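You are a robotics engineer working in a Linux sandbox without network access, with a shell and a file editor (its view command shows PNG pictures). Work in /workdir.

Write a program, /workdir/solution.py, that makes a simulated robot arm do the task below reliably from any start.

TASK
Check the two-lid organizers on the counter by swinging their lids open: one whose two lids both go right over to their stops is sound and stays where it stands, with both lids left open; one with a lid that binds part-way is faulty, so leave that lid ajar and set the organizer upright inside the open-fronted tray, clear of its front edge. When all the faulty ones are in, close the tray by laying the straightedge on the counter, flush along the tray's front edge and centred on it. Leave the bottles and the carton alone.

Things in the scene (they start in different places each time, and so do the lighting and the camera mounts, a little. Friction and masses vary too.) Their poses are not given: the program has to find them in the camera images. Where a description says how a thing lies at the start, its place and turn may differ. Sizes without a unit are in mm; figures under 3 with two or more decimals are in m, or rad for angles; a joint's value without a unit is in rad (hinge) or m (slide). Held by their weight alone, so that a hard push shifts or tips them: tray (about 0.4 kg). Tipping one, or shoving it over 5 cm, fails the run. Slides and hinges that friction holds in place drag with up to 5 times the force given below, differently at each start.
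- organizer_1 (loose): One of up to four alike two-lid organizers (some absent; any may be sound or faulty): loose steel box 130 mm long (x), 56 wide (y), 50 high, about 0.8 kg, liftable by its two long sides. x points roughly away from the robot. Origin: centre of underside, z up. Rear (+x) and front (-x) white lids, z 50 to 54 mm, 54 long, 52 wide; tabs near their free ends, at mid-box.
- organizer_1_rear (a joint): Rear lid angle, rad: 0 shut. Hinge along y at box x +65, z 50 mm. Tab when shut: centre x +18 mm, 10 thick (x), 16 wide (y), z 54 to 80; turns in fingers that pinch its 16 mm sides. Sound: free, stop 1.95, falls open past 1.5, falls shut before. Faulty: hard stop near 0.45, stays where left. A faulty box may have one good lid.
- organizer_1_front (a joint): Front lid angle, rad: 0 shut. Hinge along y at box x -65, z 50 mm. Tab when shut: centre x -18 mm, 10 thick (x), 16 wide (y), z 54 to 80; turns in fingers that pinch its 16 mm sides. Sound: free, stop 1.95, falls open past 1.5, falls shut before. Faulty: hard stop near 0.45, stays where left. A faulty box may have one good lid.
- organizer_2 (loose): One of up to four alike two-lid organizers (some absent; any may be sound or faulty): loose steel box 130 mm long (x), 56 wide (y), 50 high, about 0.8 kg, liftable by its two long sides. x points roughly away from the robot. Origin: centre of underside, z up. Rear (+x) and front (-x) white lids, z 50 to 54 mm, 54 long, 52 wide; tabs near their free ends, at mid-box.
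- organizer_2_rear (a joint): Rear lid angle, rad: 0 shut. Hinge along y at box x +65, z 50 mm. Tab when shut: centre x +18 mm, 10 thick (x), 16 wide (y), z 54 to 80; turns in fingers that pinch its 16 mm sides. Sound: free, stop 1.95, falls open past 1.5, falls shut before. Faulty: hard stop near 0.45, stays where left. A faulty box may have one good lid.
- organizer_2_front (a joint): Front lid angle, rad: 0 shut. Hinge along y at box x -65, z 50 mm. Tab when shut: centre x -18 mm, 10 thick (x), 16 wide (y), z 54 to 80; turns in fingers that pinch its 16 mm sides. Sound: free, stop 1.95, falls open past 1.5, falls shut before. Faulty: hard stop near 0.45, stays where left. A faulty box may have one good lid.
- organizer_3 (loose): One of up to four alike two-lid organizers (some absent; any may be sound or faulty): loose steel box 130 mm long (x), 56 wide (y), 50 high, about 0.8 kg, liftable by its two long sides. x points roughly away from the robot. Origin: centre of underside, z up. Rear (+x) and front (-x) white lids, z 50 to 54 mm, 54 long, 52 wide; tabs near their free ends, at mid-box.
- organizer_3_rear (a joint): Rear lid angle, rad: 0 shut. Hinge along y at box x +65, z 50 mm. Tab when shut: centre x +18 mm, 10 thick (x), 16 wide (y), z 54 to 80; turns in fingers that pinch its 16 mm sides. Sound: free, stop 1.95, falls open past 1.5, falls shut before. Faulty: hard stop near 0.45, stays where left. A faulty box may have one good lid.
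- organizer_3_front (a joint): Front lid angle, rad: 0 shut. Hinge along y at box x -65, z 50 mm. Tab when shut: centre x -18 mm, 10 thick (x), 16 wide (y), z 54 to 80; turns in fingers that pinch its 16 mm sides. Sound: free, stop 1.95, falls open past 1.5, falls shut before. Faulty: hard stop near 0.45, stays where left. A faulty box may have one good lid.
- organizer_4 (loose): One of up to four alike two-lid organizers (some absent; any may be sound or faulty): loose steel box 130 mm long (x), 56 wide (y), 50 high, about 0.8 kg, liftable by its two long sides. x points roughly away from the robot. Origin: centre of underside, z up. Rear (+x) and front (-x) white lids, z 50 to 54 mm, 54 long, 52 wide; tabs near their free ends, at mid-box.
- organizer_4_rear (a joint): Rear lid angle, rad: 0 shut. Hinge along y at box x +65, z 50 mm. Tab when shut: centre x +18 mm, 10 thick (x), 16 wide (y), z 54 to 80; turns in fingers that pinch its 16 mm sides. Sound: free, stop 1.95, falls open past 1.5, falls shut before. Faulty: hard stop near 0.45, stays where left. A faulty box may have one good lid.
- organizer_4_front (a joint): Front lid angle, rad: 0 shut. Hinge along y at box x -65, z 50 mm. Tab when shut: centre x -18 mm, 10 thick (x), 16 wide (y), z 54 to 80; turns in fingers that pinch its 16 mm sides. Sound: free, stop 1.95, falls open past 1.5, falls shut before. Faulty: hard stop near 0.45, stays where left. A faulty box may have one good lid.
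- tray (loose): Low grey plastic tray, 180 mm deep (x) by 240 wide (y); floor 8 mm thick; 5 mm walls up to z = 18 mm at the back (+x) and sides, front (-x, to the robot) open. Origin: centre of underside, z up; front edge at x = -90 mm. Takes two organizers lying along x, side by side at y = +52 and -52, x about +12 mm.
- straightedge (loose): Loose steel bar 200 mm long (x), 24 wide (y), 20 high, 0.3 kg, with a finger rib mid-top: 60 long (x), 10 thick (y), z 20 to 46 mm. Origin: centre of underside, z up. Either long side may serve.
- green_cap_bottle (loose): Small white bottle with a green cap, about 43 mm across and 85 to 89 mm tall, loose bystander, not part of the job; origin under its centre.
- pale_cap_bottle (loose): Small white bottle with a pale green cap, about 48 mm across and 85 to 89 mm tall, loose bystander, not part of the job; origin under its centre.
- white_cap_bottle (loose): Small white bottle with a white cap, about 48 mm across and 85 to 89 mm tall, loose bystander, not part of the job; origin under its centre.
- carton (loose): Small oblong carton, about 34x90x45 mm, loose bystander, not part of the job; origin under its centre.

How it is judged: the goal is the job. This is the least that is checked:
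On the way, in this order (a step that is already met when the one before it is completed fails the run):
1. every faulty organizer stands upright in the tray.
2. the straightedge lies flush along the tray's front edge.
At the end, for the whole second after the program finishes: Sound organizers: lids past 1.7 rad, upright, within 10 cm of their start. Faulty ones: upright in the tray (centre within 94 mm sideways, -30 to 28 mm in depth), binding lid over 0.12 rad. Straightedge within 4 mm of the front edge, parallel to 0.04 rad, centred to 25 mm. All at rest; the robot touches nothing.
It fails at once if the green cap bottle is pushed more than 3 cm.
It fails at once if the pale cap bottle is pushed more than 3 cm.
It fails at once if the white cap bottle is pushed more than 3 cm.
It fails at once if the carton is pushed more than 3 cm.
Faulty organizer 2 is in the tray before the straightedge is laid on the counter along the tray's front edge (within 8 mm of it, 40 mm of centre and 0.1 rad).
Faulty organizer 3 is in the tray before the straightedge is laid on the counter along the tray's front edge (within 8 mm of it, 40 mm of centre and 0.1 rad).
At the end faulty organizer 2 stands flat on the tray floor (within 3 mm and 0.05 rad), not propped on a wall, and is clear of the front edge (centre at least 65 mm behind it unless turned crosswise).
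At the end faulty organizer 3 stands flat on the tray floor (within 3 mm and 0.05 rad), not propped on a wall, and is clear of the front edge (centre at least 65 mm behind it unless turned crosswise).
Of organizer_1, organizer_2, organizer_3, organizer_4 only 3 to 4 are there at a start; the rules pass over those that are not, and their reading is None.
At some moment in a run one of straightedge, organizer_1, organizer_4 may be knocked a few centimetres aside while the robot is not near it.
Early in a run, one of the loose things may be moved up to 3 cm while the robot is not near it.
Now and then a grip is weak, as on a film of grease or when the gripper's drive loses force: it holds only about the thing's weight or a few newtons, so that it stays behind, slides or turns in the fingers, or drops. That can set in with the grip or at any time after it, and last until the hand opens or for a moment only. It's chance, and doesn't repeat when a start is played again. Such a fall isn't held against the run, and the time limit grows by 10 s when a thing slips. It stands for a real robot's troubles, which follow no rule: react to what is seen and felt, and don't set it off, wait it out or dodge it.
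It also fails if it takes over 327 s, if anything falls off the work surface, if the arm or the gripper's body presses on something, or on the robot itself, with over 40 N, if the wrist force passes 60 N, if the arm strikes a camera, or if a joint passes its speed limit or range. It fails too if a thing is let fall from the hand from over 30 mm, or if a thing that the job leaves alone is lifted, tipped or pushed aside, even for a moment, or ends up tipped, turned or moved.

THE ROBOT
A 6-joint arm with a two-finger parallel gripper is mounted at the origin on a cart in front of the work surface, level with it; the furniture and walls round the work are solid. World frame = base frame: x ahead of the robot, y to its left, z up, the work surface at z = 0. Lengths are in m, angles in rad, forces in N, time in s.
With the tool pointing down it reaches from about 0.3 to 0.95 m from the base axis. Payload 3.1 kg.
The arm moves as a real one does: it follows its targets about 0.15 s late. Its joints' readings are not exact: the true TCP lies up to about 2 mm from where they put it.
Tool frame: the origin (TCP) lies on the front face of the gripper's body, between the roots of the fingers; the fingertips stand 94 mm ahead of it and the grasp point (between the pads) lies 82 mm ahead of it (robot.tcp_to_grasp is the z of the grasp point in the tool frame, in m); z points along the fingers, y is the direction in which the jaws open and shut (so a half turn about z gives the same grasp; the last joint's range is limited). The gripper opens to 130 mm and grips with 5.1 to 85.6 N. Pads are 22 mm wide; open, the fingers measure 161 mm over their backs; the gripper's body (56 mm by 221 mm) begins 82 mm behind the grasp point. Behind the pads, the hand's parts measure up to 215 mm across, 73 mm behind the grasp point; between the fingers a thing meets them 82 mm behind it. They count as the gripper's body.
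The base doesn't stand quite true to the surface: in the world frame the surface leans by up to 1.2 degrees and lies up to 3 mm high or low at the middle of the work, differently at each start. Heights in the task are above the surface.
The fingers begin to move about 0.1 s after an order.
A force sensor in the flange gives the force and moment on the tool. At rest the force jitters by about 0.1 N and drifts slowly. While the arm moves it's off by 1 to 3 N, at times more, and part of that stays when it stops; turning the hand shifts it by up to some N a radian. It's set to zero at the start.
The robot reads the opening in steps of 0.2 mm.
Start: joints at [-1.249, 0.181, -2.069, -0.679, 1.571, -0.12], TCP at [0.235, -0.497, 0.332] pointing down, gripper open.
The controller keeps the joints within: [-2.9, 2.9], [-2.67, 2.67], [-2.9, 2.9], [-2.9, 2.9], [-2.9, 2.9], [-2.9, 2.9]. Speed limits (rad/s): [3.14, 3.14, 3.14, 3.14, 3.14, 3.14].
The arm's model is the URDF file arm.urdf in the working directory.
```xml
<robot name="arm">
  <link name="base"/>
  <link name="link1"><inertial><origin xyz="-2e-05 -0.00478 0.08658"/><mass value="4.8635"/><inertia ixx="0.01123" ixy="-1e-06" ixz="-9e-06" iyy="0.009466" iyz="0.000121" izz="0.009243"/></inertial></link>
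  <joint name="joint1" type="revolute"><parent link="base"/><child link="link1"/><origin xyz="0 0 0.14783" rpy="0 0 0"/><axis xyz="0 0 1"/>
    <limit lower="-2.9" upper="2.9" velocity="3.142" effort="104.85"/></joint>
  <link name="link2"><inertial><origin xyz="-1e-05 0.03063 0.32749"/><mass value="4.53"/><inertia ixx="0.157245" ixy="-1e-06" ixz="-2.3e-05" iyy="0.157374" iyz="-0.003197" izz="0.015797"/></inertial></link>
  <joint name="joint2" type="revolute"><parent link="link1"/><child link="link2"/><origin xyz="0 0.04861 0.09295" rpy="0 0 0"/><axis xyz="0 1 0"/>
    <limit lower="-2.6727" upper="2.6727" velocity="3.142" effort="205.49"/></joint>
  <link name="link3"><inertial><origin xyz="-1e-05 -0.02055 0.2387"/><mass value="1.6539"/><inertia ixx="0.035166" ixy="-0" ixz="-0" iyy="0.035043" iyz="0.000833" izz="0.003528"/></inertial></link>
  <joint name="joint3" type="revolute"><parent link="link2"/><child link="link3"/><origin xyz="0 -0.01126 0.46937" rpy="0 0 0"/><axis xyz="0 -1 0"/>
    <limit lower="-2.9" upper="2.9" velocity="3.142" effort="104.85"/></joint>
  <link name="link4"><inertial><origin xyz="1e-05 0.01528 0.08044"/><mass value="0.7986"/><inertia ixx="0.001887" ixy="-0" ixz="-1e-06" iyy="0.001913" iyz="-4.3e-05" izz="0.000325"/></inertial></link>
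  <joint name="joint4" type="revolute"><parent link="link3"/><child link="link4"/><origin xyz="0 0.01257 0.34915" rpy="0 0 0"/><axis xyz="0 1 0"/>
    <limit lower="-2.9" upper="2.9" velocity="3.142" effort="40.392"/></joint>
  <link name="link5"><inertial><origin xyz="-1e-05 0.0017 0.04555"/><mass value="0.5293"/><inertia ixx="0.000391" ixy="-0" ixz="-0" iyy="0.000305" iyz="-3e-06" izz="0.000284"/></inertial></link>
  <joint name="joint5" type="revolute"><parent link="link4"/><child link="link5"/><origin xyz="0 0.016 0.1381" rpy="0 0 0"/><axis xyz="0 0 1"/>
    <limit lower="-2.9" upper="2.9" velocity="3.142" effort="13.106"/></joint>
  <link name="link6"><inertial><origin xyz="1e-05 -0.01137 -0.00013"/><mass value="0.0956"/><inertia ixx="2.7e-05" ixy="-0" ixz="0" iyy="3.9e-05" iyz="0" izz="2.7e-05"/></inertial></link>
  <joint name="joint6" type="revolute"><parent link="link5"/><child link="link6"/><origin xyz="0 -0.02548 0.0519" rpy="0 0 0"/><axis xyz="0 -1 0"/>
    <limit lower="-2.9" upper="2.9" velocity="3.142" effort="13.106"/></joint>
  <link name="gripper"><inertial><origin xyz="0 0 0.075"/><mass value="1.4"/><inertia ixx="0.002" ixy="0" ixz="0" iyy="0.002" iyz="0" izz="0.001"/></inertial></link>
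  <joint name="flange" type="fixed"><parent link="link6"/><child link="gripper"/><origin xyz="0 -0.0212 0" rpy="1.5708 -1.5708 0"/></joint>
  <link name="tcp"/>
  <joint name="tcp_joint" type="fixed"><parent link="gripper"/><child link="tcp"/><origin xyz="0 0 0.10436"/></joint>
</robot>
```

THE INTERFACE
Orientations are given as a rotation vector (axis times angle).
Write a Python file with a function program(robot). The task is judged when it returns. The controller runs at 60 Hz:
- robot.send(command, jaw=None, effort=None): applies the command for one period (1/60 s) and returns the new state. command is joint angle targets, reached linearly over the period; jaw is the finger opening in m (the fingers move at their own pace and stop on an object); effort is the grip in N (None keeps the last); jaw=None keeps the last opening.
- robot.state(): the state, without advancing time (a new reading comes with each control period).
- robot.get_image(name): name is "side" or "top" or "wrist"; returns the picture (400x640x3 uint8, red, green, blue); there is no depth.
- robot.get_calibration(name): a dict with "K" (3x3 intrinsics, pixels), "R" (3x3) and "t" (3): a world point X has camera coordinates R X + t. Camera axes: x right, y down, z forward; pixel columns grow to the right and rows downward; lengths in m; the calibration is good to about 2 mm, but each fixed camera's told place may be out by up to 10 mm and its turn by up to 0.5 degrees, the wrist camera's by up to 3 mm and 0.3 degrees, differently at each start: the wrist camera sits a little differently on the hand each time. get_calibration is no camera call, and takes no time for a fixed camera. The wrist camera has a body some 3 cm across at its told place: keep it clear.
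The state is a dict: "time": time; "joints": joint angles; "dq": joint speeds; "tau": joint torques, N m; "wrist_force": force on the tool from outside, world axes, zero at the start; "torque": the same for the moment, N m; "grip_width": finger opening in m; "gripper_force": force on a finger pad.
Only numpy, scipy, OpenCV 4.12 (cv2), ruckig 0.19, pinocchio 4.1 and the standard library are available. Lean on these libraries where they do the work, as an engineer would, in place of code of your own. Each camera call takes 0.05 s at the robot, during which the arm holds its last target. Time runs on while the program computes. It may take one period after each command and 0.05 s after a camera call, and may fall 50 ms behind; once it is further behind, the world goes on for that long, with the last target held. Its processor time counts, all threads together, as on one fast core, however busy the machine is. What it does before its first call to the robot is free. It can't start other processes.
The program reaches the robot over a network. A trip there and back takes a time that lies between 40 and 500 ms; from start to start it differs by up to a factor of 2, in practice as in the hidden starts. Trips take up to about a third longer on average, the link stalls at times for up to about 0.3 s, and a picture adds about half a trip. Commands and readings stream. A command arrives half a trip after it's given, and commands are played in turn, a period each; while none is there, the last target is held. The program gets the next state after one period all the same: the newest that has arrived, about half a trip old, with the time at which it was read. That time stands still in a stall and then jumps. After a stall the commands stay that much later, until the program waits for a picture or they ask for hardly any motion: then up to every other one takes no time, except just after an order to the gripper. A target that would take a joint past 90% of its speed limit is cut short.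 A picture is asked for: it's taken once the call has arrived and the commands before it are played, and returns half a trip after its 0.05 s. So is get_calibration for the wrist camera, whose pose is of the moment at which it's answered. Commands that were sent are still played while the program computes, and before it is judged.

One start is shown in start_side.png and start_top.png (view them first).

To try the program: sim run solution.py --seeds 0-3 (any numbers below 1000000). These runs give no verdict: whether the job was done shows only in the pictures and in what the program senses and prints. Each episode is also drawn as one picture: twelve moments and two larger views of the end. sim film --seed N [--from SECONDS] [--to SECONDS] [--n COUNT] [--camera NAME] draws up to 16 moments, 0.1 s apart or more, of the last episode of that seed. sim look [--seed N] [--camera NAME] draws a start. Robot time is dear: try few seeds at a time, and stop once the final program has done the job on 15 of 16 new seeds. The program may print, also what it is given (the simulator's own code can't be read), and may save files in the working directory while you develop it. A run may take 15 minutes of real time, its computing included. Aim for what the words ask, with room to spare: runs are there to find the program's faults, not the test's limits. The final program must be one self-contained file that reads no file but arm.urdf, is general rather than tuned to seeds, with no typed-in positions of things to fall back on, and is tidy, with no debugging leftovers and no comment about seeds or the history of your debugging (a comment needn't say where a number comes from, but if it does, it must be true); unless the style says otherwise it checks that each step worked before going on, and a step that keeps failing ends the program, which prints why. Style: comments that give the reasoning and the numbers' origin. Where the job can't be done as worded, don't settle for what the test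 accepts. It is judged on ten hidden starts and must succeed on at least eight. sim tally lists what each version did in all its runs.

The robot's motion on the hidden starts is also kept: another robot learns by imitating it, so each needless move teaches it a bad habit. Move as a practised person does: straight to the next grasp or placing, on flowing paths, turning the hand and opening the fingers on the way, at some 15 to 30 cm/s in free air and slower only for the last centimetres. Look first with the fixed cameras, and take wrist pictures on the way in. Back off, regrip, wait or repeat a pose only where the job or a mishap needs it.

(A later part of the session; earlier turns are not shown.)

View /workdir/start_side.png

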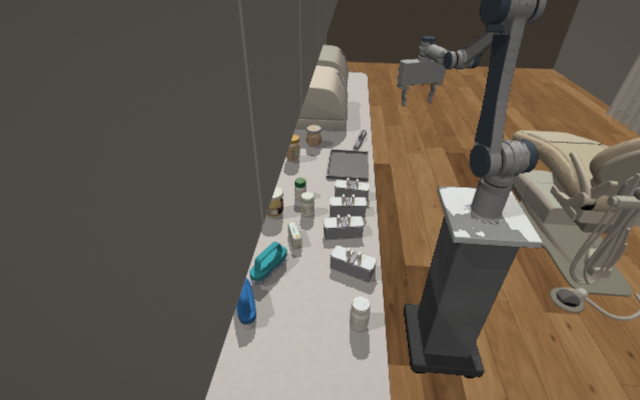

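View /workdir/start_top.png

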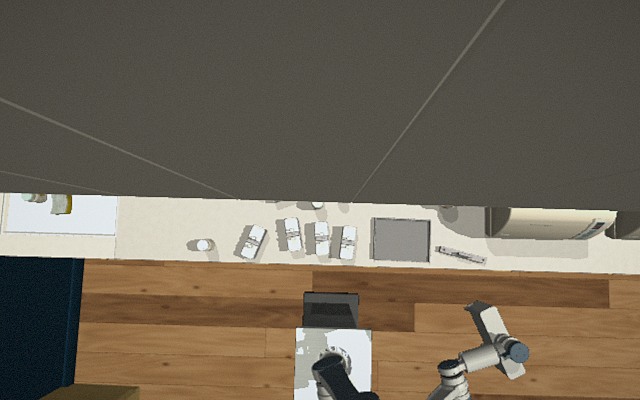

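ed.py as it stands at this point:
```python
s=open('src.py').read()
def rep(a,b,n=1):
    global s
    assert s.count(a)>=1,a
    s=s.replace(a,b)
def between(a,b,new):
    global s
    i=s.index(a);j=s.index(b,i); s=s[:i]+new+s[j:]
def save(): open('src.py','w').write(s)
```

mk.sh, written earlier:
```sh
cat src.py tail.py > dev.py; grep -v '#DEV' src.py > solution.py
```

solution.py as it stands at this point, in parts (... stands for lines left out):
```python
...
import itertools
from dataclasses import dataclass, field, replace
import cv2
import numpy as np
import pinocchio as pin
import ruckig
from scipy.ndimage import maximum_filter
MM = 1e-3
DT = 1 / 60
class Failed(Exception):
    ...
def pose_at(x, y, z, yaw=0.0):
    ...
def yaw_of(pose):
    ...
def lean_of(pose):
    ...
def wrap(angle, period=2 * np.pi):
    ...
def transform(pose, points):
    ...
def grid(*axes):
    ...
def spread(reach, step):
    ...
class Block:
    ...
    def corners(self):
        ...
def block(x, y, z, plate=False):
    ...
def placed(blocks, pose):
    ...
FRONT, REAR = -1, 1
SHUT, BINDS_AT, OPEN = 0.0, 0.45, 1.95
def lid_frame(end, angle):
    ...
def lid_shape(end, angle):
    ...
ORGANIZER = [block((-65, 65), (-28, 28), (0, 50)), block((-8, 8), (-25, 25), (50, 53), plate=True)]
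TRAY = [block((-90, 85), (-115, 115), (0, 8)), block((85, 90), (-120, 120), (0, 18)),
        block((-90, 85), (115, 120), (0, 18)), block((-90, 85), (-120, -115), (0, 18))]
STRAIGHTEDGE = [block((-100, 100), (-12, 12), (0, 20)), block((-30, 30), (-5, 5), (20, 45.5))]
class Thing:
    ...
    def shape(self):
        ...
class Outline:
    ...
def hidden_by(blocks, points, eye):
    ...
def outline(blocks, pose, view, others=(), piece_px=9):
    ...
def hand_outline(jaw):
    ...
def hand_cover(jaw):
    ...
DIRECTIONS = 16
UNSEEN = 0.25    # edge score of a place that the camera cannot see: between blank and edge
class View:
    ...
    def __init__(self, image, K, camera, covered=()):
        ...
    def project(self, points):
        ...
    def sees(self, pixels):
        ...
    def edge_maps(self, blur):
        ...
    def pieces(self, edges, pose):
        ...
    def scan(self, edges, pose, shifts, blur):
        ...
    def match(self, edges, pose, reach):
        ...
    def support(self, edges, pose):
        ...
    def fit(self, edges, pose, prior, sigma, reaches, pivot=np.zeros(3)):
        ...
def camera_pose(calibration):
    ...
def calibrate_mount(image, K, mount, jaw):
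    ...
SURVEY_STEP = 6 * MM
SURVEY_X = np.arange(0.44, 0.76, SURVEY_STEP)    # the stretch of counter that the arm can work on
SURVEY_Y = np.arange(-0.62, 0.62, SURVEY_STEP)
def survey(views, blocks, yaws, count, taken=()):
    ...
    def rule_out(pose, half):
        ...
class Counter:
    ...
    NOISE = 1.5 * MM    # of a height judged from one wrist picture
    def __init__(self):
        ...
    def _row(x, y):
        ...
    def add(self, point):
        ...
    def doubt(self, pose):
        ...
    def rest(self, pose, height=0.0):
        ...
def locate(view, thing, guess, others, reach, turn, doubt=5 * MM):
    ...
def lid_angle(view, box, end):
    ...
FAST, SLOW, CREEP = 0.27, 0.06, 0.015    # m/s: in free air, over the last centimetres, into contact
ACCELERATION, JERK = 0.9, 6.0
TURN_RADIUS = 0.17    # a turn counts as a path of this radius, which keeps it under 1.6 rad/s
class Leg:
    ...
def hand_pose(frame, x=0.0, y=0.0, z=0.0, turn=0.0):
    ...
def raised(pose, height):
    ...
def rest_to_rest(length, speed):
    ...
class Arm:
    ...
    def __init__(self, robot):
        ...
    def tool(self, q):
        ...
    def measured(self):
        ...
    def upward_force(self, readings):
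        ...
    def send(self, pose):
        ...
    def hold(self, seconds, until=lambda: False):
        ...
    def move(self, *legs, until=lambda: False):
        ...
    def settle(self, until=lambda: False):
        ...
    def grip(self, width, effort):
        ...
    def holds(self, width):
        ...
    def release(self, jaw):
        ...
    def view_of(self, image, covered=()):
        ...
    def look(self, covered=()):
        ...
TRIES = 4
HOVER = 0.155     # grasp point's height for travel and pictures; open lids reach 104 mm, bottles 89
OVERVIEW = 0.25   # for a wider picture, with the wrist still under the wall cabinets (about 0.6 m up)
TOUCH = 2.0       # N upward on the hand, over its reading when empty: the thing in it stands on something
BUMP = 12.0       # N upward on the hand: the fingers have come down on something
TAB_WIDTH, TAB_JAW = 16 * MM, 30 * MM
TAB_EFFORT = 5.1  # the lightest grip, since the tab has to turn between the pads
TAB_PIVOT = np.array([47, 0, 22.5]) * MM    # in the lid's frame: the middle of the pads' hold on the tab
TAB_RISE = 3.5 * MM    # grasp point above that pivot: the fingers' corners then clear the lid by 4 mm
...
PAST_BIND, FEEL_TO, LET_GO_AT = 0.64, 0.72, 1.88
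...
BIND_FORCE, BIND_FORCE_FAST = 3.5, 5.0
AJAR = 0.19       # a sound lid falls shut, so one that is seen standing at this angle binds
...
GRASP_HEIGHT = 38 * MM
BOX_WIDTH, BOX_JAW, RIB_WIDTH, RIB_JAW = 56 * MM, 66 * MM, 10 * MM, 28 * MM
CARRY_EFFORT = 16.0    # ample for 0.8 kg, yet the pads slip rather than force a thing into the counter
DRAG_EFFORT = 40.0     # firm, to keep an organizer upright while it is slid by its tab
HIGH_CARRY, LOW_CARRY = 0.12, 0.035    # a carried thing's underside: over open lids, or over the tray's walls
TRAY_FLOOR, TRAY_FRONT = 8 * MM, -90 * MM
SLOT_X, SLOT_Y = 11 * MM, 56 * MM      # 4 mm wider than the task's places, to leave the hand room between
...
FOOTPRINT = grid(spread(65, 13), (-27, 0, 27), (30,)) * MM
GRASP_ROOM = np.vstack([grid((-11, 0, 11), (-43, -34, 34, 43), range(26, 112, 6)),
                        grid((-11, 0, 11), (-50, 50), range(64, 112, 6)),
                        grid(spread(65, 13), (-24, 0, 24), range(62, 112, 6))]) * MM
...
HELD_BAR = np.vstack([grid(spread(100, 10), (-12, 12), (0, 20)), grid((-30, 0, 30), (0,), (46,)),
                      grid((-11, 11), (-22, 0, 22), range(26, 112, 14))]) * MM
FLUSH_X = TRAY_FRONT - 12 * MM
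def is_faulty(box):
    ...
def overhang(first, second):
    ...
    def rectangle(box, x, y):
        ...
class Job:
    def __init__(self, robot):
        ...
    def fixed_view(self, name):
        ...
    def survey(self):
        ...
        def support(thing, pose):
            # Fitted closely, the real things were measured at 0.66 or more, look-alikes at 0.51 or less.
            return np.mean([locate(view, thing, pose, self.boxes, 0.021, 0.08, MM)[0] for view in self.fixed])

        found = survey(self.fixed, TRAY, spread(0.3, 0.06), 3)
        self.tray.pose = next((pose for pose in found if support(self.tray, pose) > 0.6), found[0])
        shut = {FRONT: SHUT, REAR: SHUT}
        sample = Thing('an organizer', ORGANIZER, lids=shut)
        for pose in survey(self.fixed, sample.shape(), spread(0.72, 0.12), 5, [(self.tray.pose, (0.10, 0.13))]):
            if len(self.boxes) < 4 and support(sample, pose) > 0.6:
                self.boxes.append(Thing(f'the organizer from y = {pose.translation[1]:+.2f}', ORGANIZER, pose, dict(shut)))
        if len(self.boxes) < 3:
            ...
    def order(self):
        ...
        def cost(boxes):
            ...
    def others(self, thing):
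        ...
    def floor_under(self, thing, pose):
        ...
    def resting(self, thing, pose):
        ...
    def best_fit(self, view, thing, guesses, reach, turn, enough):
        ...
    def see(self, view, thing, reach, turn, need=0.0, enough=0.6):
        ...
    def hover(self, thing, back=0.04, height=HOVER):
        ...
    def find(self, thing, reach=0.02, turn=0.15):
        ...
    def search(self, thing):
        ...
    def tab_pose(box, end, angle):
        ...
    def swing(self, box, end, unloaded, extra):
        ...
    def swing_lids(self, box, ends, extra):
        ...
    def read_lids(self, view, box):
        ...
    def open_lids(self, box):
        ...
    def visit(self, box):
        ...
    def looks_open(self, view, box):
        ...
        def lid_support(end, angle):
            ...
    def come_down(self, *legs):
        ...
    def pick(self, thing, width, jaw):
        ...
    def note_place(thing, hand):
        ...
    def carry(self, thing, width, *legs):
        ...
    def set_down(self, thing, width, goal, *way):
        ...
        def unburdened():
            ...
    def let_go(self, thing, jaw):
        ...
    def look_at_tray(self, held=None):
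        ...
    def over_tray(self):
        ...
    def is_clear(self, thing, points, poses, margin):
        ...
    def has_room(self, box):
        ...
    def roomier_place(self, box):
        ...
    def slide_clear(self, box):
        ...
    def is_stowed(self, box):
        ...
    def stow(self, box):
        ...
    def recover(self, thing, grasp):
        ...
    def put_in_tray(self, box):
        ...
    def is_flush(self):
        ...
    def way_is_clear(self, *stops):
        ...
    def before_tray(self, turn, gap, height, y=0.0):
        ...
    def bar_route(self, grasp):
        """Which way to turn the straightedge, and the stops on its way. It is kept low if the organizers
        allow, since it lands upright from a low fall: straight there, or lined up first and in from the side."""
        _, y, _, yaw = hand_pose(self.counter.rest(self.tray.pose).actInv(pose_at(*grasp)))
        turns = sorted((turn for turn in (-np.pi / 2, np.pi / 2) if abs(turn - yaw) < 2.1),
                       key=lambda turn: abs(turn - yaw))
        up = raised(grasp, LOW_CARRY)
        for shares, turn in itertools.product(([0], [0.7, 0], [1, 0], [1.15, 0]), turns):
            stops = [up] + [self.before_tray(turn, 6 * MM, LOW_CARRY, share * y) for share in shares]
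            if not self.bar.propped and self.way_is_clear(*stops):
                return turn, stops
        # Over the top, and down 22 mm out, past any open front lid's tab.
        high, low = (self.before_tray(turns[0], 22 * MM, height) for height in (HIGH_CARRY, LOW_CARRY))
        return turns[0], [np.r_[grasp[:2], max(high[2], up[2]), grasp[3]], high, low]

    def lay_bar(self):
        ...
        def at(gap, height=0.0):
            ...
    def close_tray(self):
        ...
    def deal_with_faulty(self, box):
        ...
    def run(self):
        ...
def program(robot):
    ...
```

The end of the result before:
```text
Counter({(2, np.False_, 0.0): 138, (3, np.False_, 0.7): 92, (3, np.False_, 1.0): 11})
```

```bash
cd /workdir && python3 - <<'E'
from ed import *
rep("""It is kept low if the organizers
        allow, since it lands upright from a low fall: straight there, or lined up first and in from the side.""","""It is kept low if the organizers
        allow, as a high fall would tip it over: straight there, or lined up first and in from the side.""")
save()
E
sh mk.sh; awk 'length>120{print FILENAME": "FNR": "length}' solution.py; python3 -m pyflakes solution.py 2>&1 | head; python3 - <<'E'
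import re,collections,ast
t=open('solution.py').read()
names=[n.name for n in ast.walk(ast.parse(t)) if isinstance(n,(ast.FunctionDef,ast.ClassDef))]+re.findall(r'\b[A-Z_]{3,}\b',t)+re.findall(r'self\.(\w+)',t)
for n in set(names):
    if len(re.findall(r'\b'+n+r'\b',t))<2: print('once',n)
E
sim run dev.py --seeds 8 > o.txt; grep -v '^ *lid' o.txt | grep -v 'swing\|survey'
```

```text
solution.py: 663: 123
once INTER_CUBIC
once BORDER_REPLICATE
seed 8: ran (81.93 s, 4.59 s of it while the program computed)
  peaks (forces smoothed over 0.04 s; joint_speed as a share of its limit): {'wrist_N': 25.29, 'joint_speed': 0.38}
  printed:
    bar [ 0.511 -0.497 -0.004  2.307] [ 0.509 -0.512  0.     2.34 ]
      see organizer from y = -0.10 t=5.1 sup 0.84 [ 538.8  -91.4   -3.2 -130.4] moved [  2.8   9.6  -3.2 -10.4]
      see organizer from y = -0.10 t=15.4 sup 0.84 [ 539.5  -91.6   -2.7 -135.6] moved [ 0.6 -0.3 -0.1 -5.1]
    the organizer from y = -0.10 is sound
      see organizer from y = +0.09 t=17.1 sup 0.86 [ 556.8  129.5   -3.1 -247.2] moved [ 2.8 44.5 -1.1 -7.2]
      see organizer from y = +0.09 t=27.5 sup 0.85 [ 556.8  129.    -1.2 -246.2] moved [ 0.  -0.3  1.7  0.8]
    the organizer from y = +0.09 is sound
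      see organizer from y = +0.18 t=28.8 sup 0.82 [ 514.2  199.3   -3.6 -212.3] moved [-0.8 15.3 -0.7 27.7]
      see organizer from y = +0.18 t=38.0 sup 0.76 [ 509.1  199.4   -3.6 -219.5] moved [-5.1  0.3 -0.3 -9.7]
    the organizer from y = +0.18 is faulty
      see organizer from y = +0.32 t=38.0 sup 0.86 [ 554.2  323.9   -5.9 -100.2] moved [ 3.2  7.9 -2.5 19.8]
      see organizer from y = +0.09 t=38.0 sup 0.86 [ 555.2  127.4   -4.6 -242.9] moved [-1.7 -1.3 -0.9  3.7]
    sliding the organizer from y = +0.18 clear of its neighbour
      by [-0.     0.025  0.   ]
      see organizer from y = +0.18 t=42.5 sup 0.81 [ 514.4  221.4   -4.4 -219.9] moved [-0.1 -2.5 -0.1 -0.3]
      see organizer from y = +0.32 t=42.5 sup 0.88 [553.9 323.6  -5.1 -95.5] moved [-0.3 -0.2 -0.3  3.8]
      see organizer from y = +0.09 t=42.5 sup 0.88 [ 554.9  126.9   -3.1 -245.9] moved [-0.3 -0.6  0.6 -2.2]
      see tray t=48.2 sup 0.96 [ 611.7 -276.4   -1.4   55.2] moved [ 3.7 13.6 -0.3 -4.8]
      set down False [-0.1 -0.2 -1.2 -0.3]
      see organizer from y = +0.18 t=52.4 sup 0.84 [ 625.2 -332.4    5.1   57.7] moved [-0.7 -0.9 -2.   2.6]
      see tray t=52.4 sup 0.96 [ 611.  -276.3   -1.6   55.2] moved [-0.7  0.1 -0.3  0.1]
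      in tray [ 11.3 -56.8   7.6   3.3]
      see organizer from y = +0.32 t=56.1 sup 0.84 [ 554.4  323.3   -4.7 -102.5] moved [ 0.4 -0.3  0.2 -6.8]
      see organizer from y = +0.32 t=61.4 sup 0.82 [ 555.1  320.5   -6.5 -113. ] moved [  0.7  -2.7  -1.6 -10.7]
    the organizer from y = +0.32 is faulty
      set down False [-0.1 -0.3 -1.3 -0.3]
      see organizer from y = +0.32 t=70.0 sup 0.84 [ 619.  -220.4    4.5   60. ] moved [-0.1 -0.9 -1.7  4.9]
      see tray t=70.0 sup 0.94 [ 610.9 -276.4   -0.8   56.7] moved [-0.1 -0.2  0.6  1.6]
      in tray [11.3 55.6  7.1  4.8]
      see straightedge t=72.2 sup 0.83 [ 510.3 -497.6   -0.2 2315.1] moved [-0.7 -0.9 -0.   8. ]
      carry 2 0.073
      set down True [ 0.  -0.8  1.1 -0.2]
      see straightedge t=79.5 sup 0.84 [  508.4  -283.     -1.4 -1507. ] moved [-2.7 -1.1 -0.   6.6]
      see tray t=79.5 sup 0.94 [ 609.7 -277.3   -1.8   55.8] moved [-1.2 -0.8 -0.5 -1.4]
      bar [0.8 0.  8. ]
      final 0.75 [ -4. -21.  -0.] [[0.79, 0.4], [0.5, 0.44]]
      final 0.82 [ -3. -17.   1.] [[0.84, 0.35], [0.82, 0.28]]
    done
    d/r020.pkl
seed 8 drawn, picture: /workdir/pics/film_31_8.png
1 run
```

```bash
cd /workdir && python3 - <<'E'
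from ed import *
rep("""                self.boxes.append(Thing(f'the organizer from y = {pose.translation[1]:+.2f}', ORGANIZER, pose, dict(shut)))
""","""                name = f'the organizer from y = {pose.translation[1]:+.2f}'
                self.boxes.append(Thing(name, ORGANIZER, pose, dict(shut)))
""")
save()
E
sh mk.sh; awk 'length>120{print FILENAME": "FNR": "length}' solution.py; python3 -m py_compile solution.py; sim run solution.py --seeds 16-19; sim tally | tail -3
```

```text
seed 16: ran (76.73 s, 3.3 s of it while the program computed)
  peaks (forces smoothed over 0.04 s; joint_speed as a share of its limit): {'wrist_N': 20.57, 'joint_speed': 0.38}
  printed:
    the organizer from y = -0.07 is sound
    the organizer from y = +0.02 is sound
    the organizer from y = +0.27 is faulty
    the organizer from y = +0.41 is faulty
    done
seed 17: ran (75.2 s, 4.6 s of it while the program computed)
  peaks (forces smoothed over 0.04 s; joint_speed as a share of its limit): {'wrist_N': 26.84, 'joint_speed': 0.38}
  printed:
    the organizer from y = +0.02 is faulty
    the organizer from y = +0.16 is sound
    the organizer from y = +0.30 is sound
    the organizer from y = +0.43 is faulty
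    done
seed 18: ran (77.02 s, 5.0 s of it while the program computed)
  peaks (forces smoothed over 0.04 s; joint_speed as a share of its limit): {'wrist_N': 16.14, 'joint_speed': 0.39}
  printed:
    the organizer from y = +0.11 is sound
    the organizer from y = +0.21 is faulty
    the organizer from y = +0.30 is sound
    the organizer from y = +0.40 is faulty
    done
seed 19: ran (58.13 s, 3.27 s of it while the program computed)
  peaks (forces smoothed over 0.04 s; joint_speed as a share of its limit): {'wrist_N': 18.64, 'joint_speed': 0.39}
  printed:
    the organizer from y = +0.09 is sound
    the organizer from y = +0.21 is sound
    the organizer from y = +0.34 is faulty
    done
seed 16 drawn, picture: /workdir/pics/film_35_16.png
seed 17 drawn, picture: /workdir/pics/film_35_17.png
seed 18 drawn, picture: /workdir/pics/film_35_18.png
seed 19 drawn, picture: /workdir/pics/film_35_19.png
4 run
version 10, inj.py: 3 runs, on seeds 13-15; peak wrist force 23 N, highest fall 92 mm, largest shift of a thing to be left alone 0 mm
version 11, dev.py: 1 runs, on seeds 8; peak wrist force 25 N, highest fall 0 mm, largest shift of a thing to be left alone 0 mm
version 12, solution.py as it stands: 4 runs, on seeds 16-19; peak wrist force 27 N, highest fall 1 mm, largest shift of a thing to be left alone 0 mm
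```

View /workdir/pics/film_35_16.png

View /workdir/pics/film_35_17.png

View /workdir/pics/film_35_18.png

View /workdir/pics/film_35_19.png

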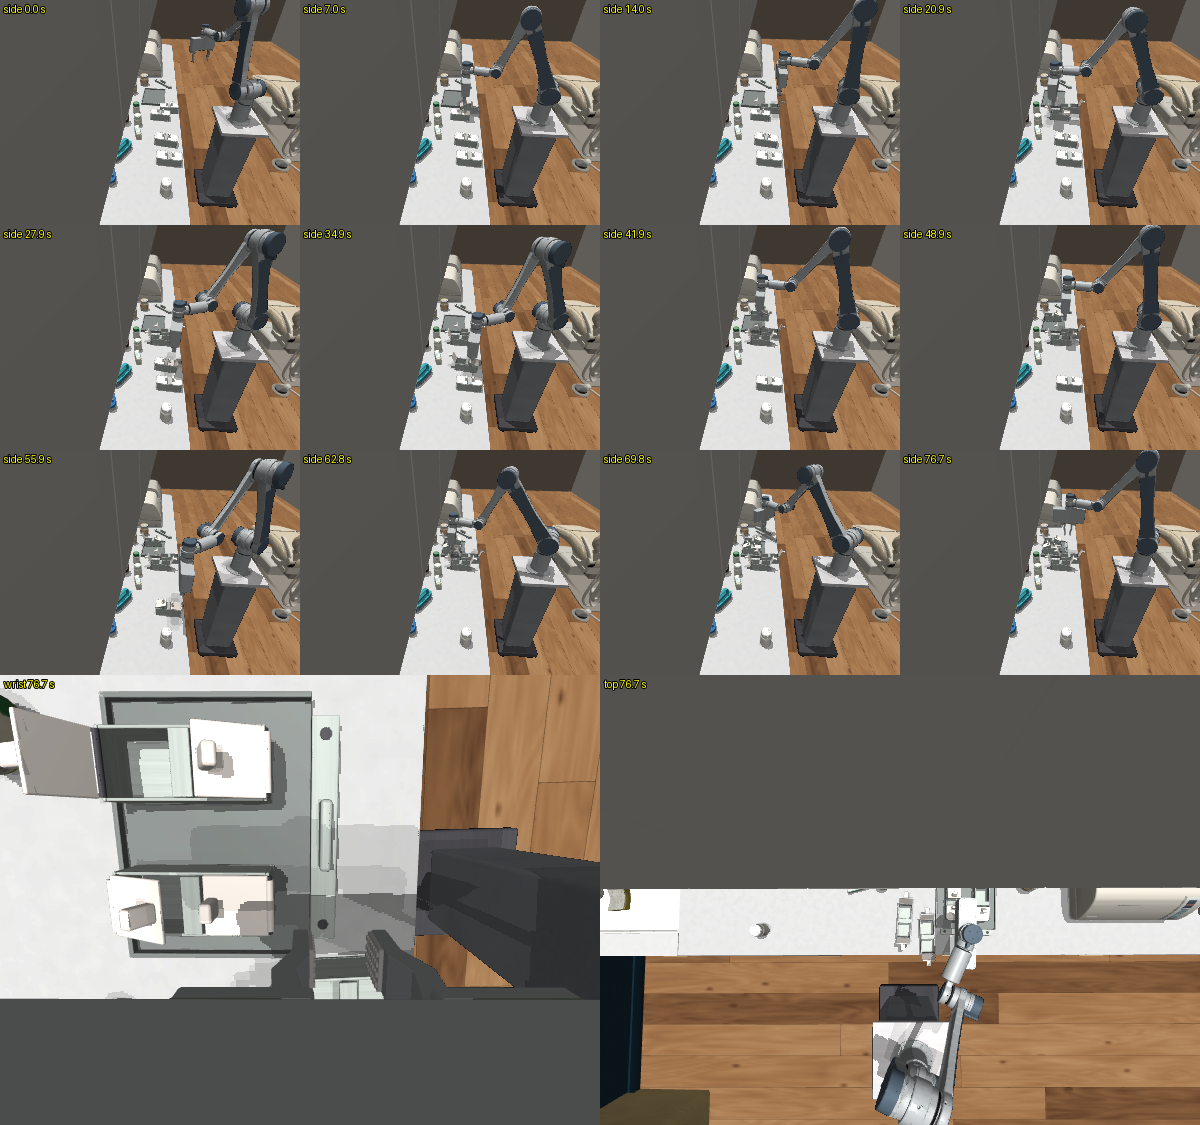

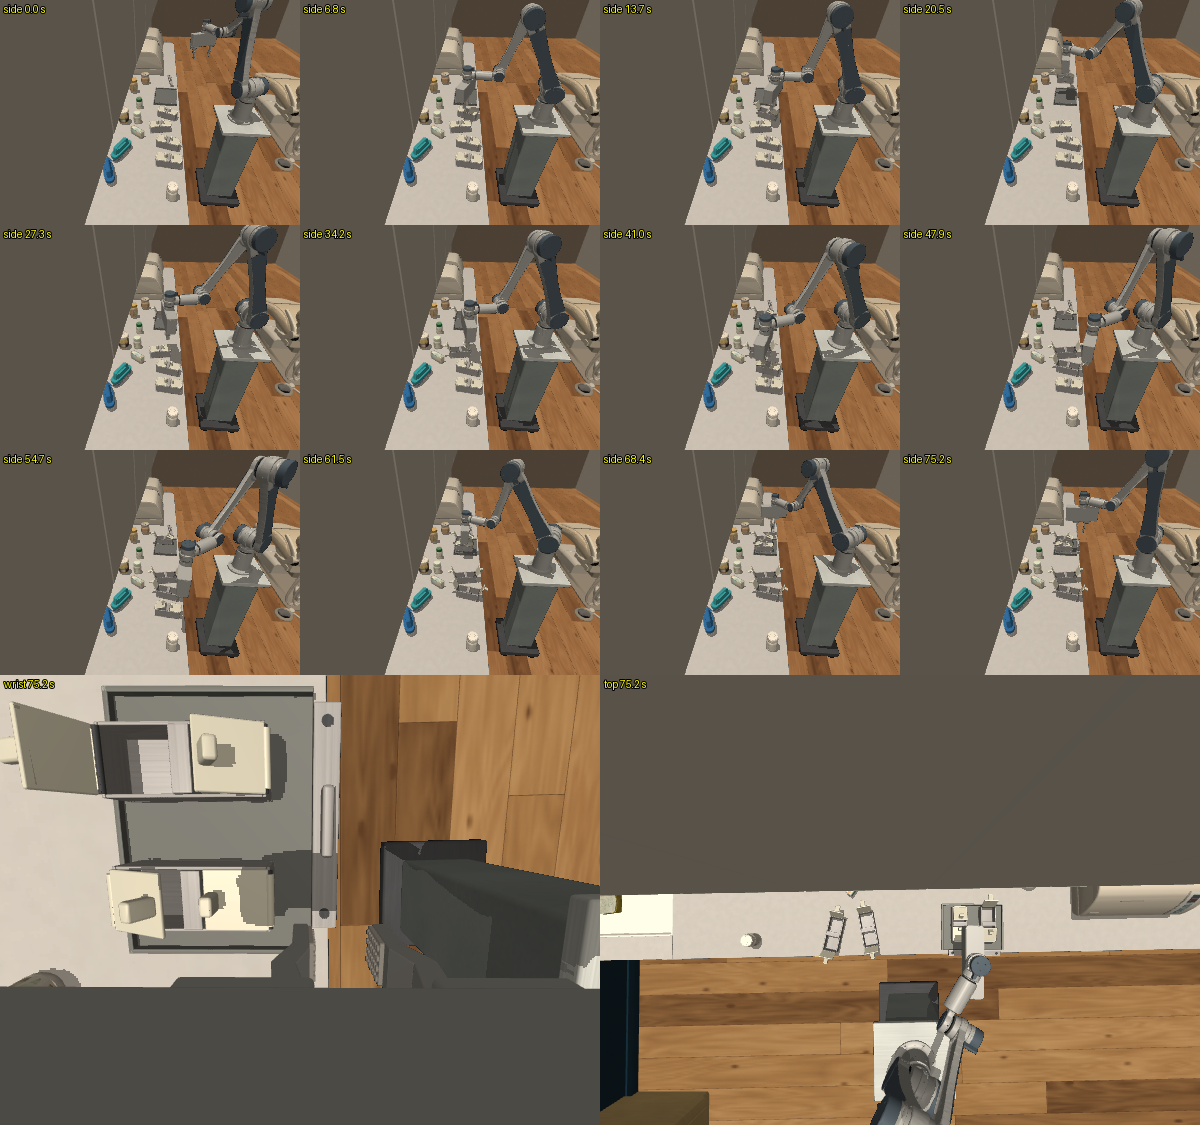

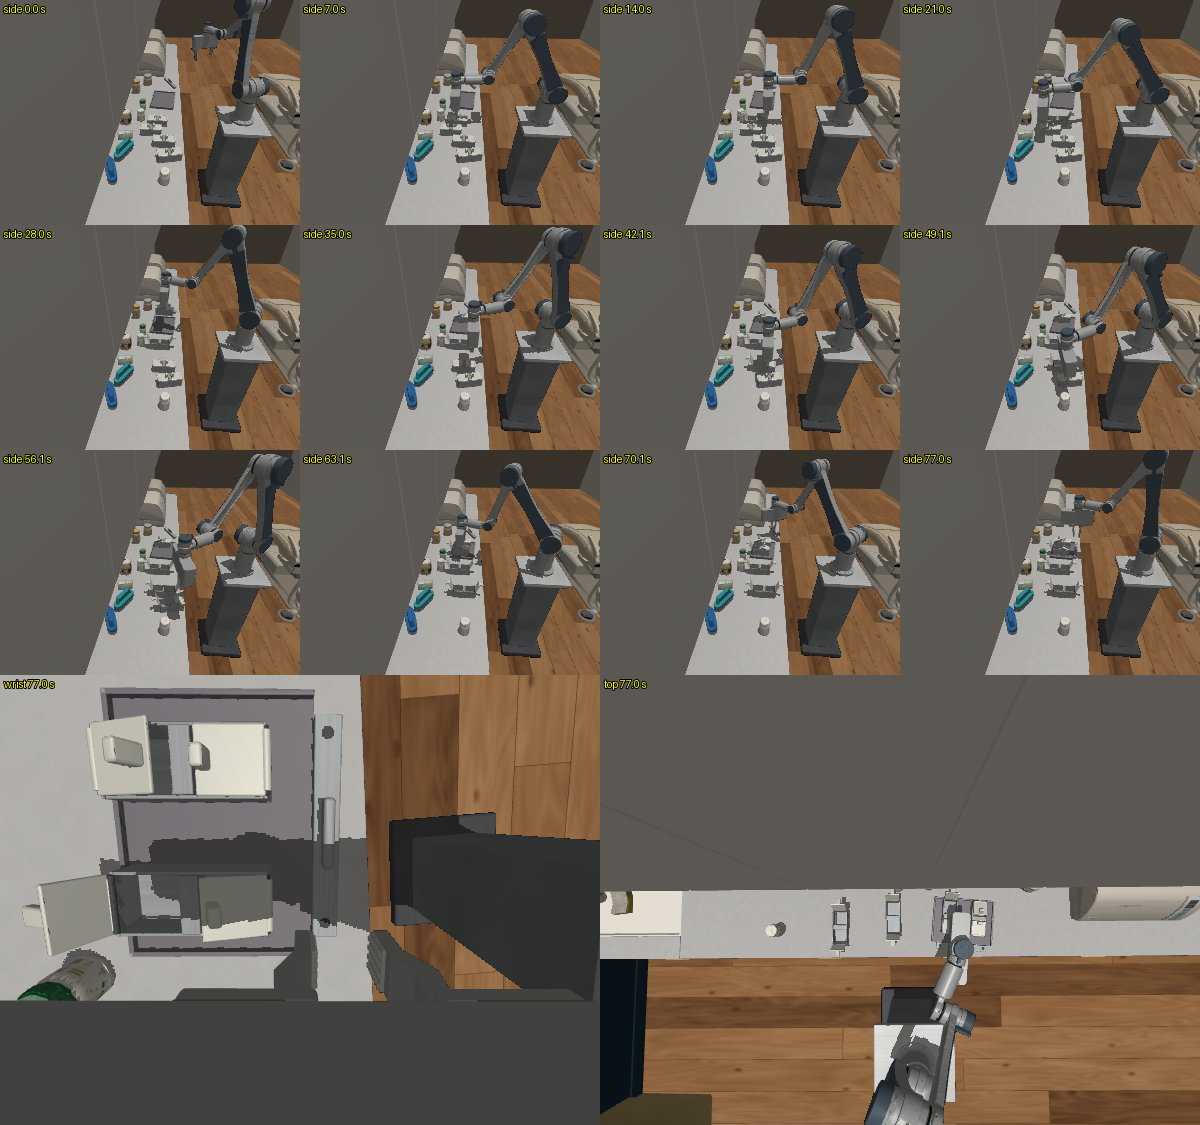

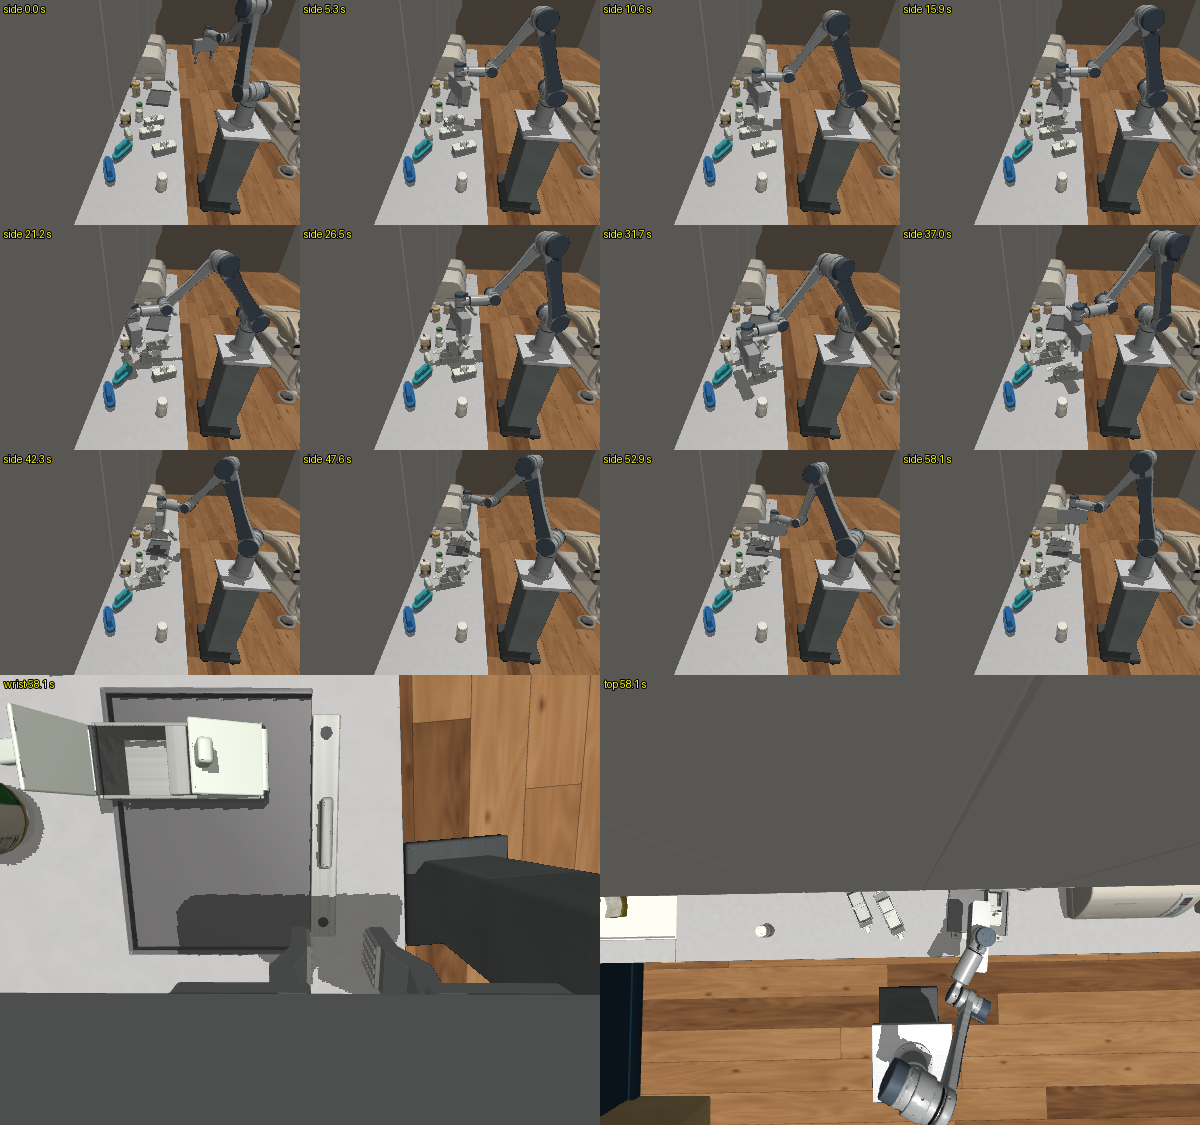

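```bash
cd /workdir && sim film --seed 17 --from 65 --to 75.2 --n 12 --camera wrist; sim film --help | head -20
```

```text
picture: /workdir/pics/part_3_17.png
usage: sim film [-h] [--seed SEED] [--from START] [--to STOP] [--n N]
                [--camera CAMERA]

options:
  -h, --help       show this help message and exit
  --seed SEED
  --from START
  --to STOP
  --n N
  --camera CAMERA
```

View /workdir/pics/part_3_17.png

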